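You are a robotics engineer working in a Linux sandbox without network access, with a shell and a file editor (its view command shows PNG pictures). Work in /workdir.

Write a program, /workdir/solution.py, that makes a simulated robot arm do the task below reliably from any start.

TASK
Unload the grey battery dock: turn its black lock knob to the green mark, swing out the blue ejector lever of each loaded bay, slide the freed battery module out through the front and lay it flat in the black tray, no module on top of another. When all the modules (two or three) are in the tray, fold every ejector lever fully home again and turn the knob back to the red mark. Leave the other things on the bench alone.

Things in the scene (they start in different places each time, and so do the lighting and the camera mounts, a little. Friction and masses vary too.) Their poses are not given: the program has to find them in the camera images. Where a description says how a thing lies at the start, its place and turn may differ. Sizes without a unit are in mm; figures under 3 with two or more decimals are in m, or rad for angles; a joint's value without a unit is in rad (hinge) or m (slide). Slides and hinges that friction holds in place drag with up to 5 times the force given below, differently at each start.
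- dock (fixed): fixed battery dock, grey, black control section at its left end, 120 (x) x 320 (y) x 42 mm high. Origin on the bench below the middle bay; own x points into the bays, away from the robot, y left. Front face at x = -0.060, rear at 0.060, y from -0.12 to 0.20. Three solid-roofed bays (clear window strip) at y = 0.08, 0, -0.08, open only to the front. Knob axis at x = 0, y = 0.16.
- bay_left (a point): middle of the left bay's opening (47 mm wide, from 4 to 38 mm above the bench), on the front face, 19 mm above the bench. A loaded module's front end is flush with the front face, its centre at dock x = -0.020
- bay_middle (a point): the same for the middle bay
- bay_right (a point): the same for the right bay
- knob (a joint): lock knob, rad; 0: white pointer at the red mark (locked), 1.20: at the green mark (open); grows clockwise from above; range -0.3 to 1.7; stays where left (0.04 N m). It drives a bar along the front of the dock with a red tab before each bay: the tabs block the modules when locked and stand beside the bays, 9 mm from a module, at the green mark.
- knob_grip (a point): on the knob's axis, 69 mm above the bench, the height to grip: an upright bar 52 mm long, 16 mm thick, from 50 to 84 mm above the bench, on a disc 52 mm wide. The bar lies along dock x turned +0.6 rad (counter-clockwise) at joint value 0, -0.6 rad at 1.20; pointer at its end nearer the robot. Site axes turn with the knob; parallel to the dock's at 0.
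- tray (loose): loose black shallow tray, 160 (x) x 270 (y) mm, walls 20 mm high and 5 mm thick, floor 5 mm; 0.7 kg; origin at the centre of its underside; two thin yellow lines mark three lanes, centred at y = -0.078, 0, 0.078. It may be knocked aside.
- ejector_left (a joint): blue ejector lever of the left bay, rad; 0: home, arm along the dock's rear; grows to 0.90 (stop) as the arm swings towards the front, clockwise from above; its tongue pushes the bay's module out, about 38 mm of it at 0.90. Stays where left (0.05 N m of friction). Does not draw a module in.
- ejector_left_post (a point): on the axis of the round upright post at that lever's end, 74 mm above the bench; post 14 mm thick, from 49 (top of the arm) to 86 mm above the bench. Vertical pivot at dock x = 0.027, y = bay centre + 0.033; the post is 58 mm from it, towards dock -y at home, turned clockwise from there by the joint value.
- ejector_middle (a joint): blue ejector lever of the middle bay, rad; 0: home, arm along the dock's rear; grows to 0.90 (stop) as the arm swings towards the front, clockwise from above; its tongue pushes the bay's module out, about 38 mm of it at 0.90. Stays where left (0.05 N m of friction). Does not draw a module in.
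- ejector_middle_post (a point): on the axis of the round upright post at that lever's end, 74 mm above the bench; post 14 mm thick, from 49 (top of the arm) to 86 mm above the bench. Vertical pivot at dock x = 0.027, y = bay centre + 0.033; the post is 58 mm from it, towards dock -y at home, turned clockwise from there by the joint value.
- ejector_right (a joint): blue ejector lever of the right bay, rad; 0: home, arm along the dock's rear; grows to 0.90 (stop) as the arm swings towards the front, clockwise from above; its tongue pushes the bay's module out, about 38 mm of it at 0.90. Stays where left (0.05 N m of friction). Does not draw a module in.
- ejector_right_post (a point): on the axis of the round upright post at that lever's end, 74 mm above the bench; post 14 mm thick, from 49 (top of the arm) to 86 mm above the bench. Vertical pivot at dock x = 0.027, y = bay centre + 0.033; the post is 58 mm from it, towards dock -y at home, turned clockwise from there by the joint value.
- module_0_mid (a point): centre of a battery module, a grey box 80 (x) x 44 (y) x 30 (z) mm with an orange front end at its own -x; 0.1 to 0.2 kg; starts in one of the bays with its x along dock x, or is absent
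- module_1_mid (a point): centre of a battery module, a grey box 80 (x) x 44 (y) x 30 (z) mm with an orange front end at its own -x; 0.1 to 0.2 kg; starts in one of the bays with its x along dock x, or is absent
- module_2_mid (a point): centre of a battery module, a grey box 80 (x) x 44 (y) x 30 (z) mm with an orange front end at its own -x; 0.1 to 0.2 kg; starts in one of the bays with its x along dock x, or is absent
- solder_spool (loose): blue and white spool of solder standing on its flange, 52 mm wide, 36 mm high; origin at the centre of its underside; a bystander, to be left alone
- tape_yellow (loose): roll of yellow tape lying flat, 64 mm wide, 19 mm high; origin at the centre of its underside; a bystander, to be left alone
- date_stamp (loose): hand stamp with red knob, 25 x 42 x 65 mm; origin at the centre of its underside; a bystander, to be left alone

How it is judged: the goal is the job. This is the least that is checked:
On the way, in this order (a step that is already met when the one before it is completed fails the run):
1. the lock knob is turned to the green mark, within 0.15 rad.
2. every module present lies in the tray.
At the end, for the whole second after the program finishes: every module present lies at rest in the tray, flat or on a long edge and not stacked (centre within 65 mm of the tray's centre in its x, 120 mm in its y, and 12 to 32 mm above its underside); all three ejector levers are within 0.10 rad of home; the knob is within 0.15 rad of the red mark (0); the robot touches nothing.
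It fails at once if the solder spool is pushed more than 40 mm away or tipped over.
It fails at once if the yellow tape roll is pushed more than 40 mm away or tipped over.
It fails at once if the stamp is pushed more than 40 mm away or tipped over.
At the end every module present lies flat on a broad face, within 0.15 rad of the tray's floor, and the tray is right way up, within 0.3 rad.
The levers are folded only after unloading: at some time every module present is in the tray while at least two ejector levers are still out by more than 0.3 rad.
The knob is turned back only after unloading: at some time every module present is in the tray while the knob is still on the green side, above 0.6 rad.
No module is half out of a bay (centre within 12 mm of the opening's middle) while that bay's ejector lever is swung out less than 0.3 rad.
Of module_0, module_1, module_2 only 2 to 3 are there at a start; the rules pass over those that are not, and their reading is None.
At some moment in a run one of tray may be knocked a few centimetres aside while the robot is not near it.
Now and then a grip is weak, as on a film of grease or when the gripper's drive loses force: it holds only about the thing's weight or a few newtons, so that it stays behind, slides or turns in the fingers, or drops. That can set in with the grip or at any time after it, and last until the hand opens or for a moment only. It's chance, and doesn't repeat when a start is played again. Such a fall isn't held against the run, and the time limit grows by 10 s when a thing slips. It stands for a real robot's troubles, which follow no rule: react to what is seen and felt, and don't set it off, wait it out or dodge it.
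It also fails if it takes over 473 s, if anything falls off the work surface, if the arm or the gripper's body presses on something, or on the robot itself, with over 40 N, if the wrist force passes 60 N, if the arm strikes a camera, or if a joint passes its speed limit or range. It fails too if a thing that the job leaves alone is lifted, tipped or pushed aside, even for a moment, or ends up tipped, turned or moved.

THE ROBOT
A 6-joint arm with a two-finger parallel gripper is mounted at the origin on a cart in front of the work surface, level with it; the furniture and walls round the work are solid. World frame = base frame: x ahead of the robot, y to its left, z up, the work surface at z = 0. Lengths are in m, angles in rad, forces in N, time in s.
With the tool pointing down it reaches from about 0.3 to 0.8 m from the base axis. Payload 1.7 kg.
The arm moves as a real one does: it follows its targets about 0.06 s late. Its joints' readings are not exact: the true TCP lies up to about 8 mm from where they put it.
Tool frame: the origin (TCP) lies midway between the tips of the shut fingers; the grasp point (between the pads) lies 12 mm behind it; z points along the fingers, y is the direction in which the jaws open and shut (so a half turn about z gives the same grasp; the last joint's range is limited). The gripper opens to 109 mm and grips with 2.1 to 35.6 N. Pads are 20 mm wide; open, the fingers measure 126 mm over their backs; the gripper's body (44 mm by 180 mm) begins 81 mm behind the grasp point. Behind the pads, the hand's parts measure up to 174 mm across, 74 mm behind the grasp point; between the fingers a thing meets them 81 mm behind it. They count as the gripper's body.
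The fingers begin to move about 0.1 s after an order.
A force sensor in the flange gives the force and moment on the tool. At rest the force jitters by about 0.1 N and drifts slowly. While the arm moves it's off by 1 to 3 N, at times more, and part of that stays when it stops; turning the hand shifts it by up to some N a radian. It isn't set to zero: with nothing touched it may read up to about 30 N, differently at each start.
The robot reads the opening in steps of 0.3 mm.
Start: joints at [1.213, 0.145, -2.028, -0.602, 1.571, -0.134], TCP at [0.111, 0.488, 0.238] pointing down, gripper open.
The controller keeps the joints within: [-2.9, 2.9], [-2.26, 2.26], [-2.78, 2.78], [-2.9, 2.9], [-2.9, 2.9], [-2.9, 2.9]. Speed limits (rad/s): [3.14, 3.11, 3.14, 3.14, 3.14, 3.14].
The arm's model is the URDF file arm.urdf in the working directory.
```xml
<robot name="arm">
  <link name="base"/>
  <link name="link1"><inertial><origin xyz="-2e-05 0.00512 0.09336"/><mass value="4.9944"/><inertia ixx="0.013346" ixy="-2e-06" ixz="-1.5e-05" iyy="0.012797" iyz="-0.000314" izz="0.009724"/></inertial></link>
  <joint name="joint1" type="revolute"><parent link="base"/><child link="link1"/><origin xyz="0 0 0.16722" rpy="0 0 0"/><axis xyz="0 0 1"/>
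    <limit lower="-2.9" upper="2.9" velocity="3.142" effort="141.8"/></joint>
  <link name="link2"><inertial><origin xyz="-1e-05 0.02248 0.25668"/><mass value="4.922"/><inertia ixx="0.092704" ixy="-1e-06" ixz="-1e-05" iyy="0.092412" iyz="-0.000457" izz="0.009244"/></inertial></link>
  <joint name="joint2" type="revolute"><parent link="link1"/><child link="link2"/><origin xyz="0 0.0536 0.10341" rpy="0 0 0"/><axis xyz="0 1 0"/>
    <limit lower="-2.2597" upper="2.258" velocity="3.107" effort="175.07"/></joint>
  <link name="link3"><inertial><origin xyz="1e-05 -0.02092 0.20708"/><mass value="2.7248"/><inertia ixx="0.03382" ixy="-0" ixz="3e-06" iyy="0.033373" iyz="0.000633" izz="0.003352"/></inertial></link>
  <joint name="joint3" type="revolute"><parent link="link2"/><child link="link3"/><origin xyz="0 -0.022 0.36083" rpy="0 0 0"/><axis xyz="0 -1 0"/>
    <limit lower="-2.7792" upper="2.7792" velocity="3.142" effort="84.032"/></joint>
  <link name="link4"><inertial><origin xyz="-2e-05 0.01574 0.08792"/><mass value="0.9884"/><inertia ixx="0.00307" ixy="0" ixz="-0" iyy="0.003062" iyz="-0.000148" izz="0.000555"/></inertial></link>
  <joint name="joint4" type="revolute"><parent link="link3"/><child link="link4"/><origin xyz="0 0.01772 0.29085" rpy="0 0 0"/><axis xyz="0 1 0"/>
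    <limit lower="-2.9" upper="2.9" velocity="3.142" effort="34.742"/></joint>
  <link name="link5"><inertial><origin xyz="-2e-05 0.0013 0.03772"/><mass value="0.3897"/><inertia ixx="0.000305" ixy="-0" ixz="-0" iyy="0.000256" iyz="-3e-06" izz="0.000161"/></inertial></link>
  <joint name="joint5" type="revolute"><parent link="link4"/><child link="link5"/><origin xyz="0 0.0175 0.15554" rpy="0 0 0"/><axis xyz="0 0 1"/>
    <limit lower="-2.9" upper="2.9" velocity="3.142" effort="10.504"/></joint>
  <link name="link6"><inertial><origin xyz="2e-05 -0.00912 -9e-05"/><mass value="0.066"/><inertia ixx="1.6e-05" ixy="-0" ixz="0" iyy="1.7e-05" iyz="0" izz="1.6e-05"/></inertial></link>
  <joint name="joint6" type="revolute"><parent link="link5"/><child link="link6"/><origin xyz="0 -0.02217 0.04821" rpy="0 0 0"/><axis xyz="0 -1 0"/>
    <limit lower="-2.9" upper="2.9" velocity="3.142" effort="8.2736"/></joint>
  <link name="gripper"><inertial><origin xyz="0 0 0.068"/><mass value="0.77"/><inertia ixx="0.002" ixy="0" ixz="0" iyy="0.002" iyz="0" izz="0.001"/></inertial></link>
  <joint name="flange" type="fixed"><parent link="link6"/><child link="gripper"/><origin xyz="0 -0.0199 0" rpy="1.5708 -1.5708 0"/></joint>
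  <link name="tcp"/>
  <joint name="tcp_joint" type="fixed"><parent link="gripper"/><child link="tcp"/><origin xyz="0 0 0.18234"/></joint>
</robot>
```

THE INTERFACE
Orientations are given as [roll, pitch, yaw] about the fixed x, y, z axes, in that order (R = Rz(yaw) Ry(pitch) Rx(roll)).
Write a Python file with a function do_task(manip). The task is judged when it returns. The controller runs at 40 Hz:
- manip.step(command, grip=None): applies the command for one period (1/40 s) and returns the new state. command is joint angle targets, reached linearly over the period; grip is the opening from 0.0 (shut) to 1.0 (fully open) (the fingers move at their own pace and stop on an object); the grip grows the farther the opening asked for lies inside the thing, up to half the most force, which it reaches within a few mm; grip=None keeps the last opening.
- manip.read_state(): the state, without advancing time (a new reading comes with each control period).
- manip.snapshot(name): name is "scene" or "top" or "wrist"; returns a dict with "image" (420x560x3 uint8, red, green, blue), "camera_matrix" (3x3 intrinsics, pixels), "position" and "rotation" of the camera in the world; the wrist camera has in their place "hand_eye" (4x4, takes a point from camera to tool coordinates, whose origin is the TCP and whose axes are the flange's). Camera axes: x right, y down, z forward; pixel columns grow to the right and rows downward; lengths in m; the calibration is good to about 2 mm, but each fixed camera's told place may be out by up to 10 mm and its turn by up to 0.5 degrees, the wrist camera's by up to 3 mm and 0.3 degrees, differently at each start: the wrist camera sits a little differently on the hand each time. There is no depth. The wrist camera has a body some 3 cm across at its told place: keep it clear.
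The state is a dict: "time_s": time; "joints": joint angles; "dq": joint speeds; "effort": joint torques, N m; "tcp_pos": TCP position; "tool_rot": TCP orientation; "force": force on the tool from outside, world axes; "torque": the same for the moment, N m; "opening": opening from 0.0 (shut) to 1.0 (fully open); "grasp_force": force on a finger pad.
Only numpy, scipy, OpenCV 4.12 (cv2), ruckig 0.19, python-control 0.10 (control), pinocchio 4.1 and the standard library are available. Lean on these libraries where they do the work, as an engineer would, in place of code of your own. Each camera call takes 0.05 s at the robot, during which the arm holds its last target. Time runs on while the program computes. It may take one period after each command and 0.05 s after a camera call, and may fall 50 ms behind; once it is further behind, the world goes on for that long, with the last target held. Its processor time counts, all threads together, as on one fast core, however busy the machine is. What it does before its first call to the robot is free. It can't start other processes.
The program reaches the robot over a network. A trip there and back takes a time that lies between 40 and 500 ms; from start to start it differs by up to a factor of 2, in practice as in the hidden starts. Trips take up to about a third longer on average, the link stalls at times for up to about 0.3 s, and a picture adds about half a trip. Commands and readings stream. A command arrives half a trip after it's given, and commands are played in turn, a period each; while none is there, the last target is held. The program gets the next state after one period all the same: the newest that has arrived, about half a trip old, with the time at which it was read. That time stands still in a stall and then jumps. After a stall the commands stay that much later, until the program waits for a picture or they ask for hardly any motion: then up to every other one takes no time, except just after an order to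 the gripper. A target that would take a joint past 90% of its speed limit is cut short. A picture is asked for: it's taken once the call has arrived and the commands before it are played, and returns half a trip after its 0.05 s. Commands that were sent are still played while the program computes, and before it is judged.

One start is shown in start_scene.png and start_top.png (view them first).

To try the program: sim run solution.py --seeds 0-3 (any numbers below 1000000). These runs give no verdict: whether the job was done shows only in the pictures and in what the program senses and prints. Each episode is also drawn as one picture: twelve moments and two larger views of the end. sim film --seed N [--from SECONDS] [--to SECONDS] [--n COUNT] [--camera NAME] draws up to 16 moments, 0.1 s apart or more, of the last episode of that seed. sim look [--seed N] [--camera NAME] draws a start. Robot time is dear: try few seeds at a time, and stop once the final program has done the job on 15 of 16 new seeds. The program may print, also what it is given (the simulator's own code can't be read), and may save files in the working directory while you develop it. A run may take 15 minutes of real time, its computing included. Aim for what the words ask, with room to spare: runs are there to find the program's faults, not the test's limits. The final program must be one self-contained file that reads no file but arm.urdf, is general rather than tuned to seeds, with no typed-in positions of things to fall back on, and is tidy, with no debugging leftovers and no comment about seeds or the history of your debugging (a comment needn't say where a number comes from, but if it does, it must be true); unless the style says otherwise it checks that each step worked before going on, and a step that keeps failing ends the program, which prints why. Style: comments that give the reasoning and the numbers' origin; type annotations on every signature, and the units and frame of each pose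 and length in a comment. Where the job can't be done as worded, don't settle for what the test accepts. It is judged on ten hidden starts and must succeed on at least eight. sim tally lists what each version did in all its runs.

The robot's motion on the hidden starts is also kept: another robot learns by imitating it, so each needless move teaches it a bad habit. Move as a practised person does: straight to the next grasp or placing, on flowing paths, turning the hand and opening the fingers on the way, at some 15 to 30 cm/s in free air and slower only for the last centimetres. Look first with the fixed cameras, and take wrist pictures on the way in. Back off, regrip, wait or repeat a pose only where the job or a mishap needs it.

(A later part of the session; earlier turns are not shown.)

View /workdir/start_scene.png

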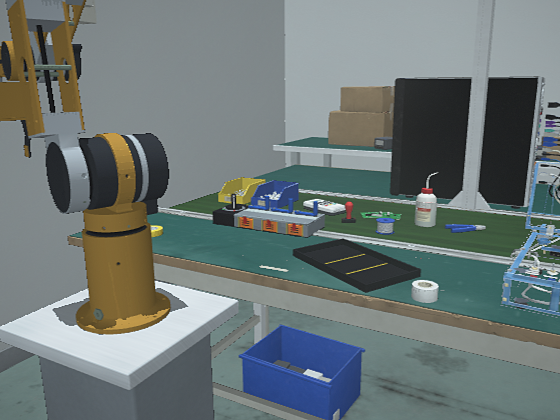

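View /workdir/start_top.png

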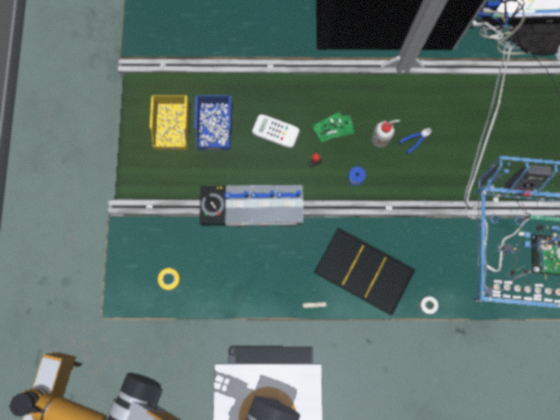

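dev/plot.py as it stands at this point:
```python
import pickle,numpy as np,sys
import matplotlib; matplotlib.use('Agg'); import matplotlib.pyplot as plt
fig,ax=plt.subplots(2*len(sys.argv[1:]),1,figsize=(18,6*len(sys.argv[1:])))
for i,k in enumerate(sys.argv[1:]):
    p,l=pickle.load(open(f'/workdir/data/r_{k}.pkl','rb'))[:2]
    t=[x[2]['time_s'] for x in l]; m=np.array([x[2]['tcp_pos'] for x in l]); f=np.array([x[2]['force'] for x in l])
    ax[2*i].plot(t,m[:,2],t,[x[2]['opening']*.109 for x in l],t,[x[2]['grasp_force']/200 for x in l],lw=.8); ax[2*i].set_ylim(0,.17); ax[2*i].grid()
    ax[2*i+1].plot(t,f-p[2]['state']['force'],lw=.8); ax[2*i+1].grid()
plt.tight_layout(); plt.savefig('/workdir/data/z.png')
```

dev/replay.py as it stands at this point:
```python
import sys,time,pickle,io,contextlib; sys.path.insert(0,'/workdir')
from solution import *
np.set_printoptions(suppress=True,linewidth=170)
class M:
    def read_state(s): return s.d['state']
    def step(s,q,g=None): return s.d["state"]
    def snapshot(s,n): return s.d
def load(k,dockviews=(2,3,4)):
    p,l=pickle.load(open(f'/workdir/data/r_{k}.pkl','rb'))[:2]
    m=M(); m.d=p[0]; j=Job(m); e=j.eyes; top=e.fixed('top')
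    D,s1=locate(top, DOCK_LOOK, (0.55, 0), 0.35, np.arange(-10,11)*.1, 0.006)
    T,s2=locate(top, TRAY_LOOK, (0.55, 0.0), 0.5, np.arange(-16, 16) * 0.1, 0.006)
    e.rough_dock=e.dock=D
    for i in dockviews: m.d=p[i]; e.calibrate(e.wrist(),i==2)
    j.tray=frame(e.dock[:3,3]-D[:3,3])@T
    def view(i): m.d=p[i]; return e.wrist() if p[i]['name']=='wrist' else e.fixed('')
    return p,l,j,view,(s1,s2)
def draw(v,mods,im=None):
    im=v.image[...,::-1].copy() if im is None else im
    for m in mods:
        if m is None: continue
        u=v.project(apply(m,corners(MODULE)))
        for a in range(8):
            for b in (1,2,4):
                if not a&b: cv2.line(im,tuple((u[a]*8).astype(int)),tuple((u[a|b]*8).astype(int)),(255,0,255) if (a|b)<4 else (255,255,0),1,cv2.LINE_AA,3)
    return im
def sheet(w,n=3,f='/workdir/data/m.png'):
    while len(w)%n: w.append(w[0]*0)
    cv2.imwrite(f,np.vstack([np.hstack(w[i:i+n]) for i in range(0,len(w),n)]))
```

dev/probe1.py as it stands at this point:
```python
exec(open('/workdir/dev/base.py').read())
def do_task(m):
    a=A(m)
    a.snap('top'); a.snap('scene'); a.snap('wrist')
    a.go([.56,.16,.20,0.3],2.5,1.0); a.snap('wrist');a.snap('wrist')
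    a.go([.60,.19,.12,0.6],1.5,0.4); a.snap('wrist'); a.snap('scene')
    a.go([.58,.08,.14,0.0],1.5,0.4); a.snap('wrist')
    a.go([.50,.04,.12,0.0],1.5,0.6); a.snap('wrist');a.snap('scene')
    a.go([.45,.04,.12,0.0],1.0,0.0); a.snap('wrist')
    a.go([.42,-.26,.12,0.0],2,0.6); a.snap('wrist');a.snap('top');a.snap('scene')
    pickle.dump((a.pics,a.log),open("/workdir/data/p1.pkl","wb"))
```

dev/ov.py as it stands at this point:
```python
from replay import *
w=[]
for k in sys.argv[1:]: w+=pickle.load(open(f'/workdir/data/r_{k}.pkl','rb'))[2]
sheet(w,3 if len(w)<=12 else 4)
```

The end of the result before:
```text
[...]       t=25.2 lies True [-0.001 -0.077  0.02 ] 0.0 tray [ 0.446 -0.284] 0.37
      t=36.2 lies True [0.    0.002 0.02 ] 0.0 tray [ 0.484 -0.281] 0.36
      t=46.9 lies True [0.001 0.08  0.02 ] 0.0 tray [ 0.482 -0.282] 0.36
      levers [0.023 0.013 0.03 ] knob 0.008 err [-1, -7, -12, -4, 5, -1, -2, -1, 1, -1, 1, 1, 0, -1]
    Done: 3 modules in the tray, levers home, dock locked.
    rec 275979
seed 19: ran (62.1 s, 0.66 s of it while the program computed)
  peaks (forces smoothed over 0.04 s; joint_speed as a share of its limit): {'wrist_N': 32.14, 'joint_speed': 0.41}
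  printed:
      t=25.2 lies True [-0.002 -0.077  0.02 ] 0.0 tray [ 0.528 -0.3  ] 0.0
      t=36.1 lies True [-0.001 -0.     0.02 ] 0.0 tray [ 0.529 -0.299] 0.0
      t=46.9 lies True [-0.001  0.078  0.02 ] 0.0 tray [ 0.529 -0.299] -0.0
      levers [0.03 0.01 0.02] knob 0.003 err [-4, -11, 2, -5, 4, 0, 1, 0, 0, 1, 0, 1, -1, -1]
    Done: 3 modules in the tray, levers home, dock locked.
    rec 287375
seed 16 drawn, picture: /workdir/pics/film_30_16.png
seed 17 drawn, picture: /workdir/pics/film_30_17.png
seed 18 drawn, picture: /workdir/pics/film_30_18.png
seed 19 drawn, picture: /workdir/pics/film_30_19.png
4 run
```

```bash
cd /workdir; wc solution.py; grep -c '^def \|^class \|    def ' solution.py; grep '^def \|^class \|    def ' solution.py | sort | uniq -d; python3 dev/plot.py 274881 287375 298728
```

View /workdir/data/z.png

```text
 1229  8907 69293 solution.py
111
    def __init__(self, manip: Any) -> None:
```

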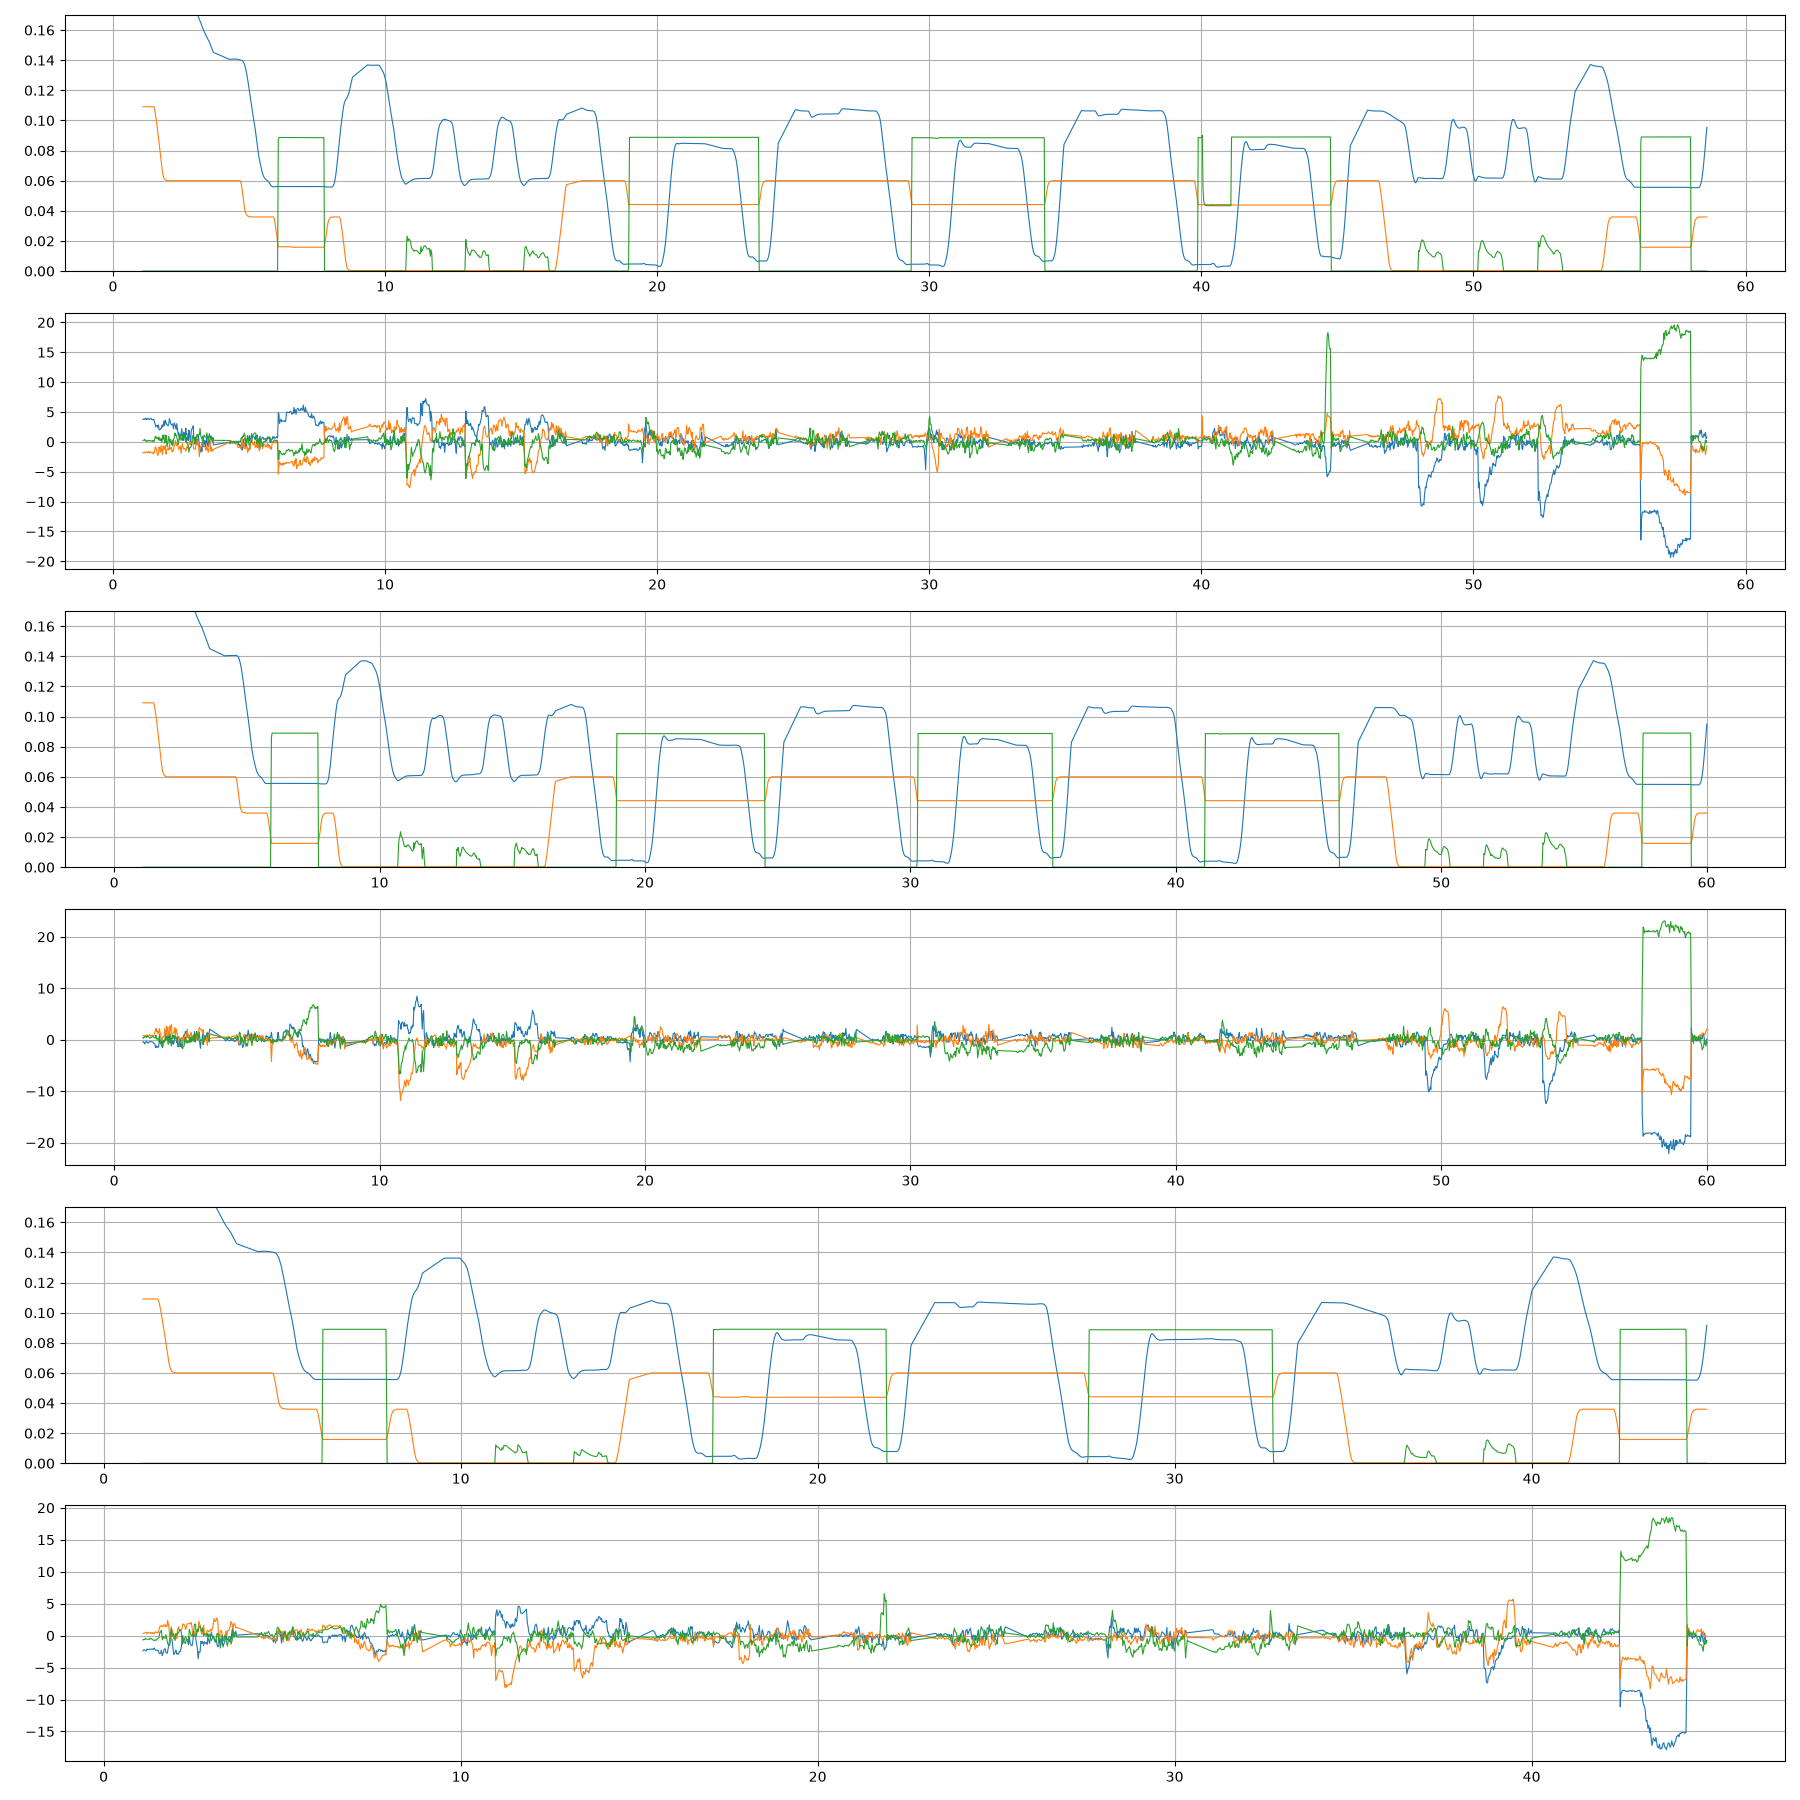

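```bash
cd /workdir; python3 - <<'E'
import pickle,numpy as np
exec(open('dev/base.py').read())
np.set_printoptions(suppress=True,linewidth=160)
for k in ('287375','298728','274881','279097','279520'):
    p,l,_=pickle.load(open(f'data/r_{k}.pkl','rb'))
    on=[i for i in range(1,len(l)) if l[i][2]['grasp_force']>10 and l[i-1][2]['grasp_force']<=10 and l[i][2]['opening']<.25]
    for i in on:
        c=fk(l[i][0])[:3,3]; f0=l[i-4][2]['force']
        print(k,i,[(((l[j][2]['tcp_pos']-c)*1e3).round(1).tolist(),(l[j][2]['force']-f0).round(0).tolist()) for j in (i-3,i+3,i+20,i+58)])
E
```

```text
287375 172 [([0.1, 0.1, 0.2], [0.0, 0.0, -0.0]), ([0.3, -0.2, 0.2], [-0.0, 0.0, -1.0]), ([0.2, -0.2, 0.2], [1.0, 1.0, 0.0]), ([0.2, -0.5, 0.2], [-3.0, -3.0, 5.0])]
287375 1982 [([0.0, 0.3, 0.1], [-0.0, -0.0, -0.0]), ([-0.2, -0.5, -0.1], [-18.0, -6.0, 21.0]), ([-0.2, -0.4, -0.1], [-18.0, -6.0, 21.0]), ([-0.1, -0.7, -0.1], [-20.0, -10.0, 21.0])]
298728 179 [([0.2, 0.0, 0.1], [-0.0, 0.0, 0.0]), ([0.2, 0.1, 0.1], [-1.0, 0.0, 1.0]), ([0.1, 0.0, 0.1], [0.0, 1.0, 1.0]), ([0.1, -0.2, 0.1], [-2.0, -4.0, 2.0])]
298728 1438 [([0.1, 0.2, 0.1], [0.0, 0.0, 0.0]), ([-0.0, -0.2, 0.0], [-9.0, -2.0, 12.0]), ([-0.0, -0.2, 0.0], [-9.0, -2.0, 11.0]), ([-0.0, -1.0, -0.0], [-17.0, -5.0, 18.0])]
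274881 177 [([0.1, 0.3, 0.1], [0.0, 0.0, -0.0]), ([0.3, -0.4, 0.2], [3.0, -4.0, -2.0]), ([0.3, -0.4, 0.2], [4.0, -3.0, -2.0]), ([0.3, -0.5, 0.2], [2.0, -4.0, -0.0])]
274881 1926 [([0.1, 0.2, 0.1], [-0.0, 0.0, -0.0]), ([-0.0, -0.4, -0.0], [-11.0, -3.0, 14.0]), ([-0.0, -0.4, -0.0], [-11.0, -3.0, 14.0]), ([-0.0, -0.8, -0.0], [-17.0, -11.0, 18.0])]
279097 175 [([-0.7, -0.1, -2.0], [-0.0, 0.0, -0.0]), ([-0.6, -0.4, -2.0], [1.0, -3.0, -1.0]), ([-0.6, -0.4, -1.9], [7.0, -0.0, -10.0]), ([-0.6, 0.4, -1.9], [17.0, 9.0, -16.0])]
279097 1941 [([-0.8, 0.3, -2.1], [-0.0, 0.0, -0.0]), ([-0.6, 0.4, -2.0], [5.0, 3.0, -7.0]), ([-0.6, 0.4, -2.0], [4.0, 3.0, -6.0]), ([-0.7, -0.7, -2.1], [-2.0, -4.0, -1.0])]
279520 175 [([-0.7, 0.1, -2.0], [0.0, 0.0, -0.0]), ([-0.2, -0.7, -1.8], [14.0, -1.0, -12.0]), ([-0.2, -0.7, -1.8], [14.0, -1.0, -13.0]), ([-0.1, -1.1, -1.8], [13.0, -5.0, -11.0])]
279520 1987 [([-0.6, 0.1, -2.1], [-0.0, -0.0, 0.0]), ([-0.7, -0.1, -2.0], [2.0, 1.0, -5.0]), ([-0.8, -0.2, -1.9], [7.0, 1.0, -10.0]), ([-0.7, -1.2, -1.9], [8.0, -3.0, -10.0])]
```

```bash
cd /workdir; cat > dev/t8.py <<'E'
from replay import *
for k in ('287375','298728','274881','275979','279097','279520','304061'):
    p,l,j,view,sc=load(k,()); e=j.eyes; out=[]
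    on=[i for i in range(1,len(l)) if l[i][2]['grasp_force']>10 and l[i-1][2]['grasp_force']<=10 and l[i][2]['opening']<.25]
    print(k)
    for i in range(2,len(p)):
        if np.linalg.norm(p[i]['state']['tcp_pos'][:2]-e.dock[:2,3])>.2: continue
        v=view(i); e.calibrate(v,i==2); sh=v.camera[:3,3]-(j.arm.tool()@e.unpack(e.errors)[2])[:3,3]
        out.append((sh[:2]*1e3).round(1).tolist())
        g=[o for o in on if p[i]['tick']<o<p[i]['tick']+120]
        if g:
            s=l[g[0]+5][2]; T=j.arm.tool_frame(s['joints']+j.arm.offsets); out.append(f"F_y {(s['force']-l[g[0]-4][2]['force'])@T[:3,1]:.0f} shift_y {sh@T[:3,1]*1e3:.1f}")
    print('  ',out)
E
python3 dev/t8.py
```

```text
287375
   [[-0.1, 0.0], 'F_y -0 shift_y -0.0', [-0.2, 0.0], [0.1, -0.3], [0.1, 0.1], [0.1, 0.2], [1.0, -0.3], 'F_y 16 shift_y -0.5', [-0.1, 0.4]]
298728
   [[0.1, 0.0], 'F_y -1 shift_y 0.0', [0.1, -0.1], [-0.2, -0.3], [0.4, 0.3], [0.9, -0.5], 'F_y 7 shift_y -0.2', [-0.4, 0.5]]
274881
   [[-0.1, -0.0], 'F_y 4 shift_y 0.0', [-0.1, -0.1], [0.1, -0.5], [0.0, 0.1], [0.3, 0.1], [1.1, -0.3], 'F_y 9 shift_y -0.4', [-0.4, 0.2]]
275979
   [[-0.0, -0.0], 'F_y 1 shift_y 0.0', [-0.2, -0.0], [0.1, -0.4], [-0.1, 0.1], [0.3, 0.2], [0.9, -0.2], 'F_y 6 shift_y -0.5', [-0.5, 0.4]]
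279097
   [[-0.0, -0.0], 'F_y 3 shift_y -0.0', [0.0, -0.1], [0.1, -0.6], [0.3, 0.1], [0.3, 0.1], [0.4, -0.0], 'F_y -6 shift_y -0.3', [-0.1, 0.1]]
279520
   [[-0.0, 0.0], 'F_y 11 shift_y -0.0', [0.3, 0.2], [0.0, 0.4], [0.1, -0.2], [0.0, 0.0], [0.2, -0.1], 'F_y -2 shift_y 0.0', [0.1, 0.0]]
304061
   [[-0.1, -0.0], 'F_y 3 shift_y 0.0', [-0.0, 0.1], [0.0, -0.8], [0.1, 0.0], [-0.1, 0.0], [0.8, 0.5], 'F_y 2 shift_y -0.9', [0.5, 0.2]]
```

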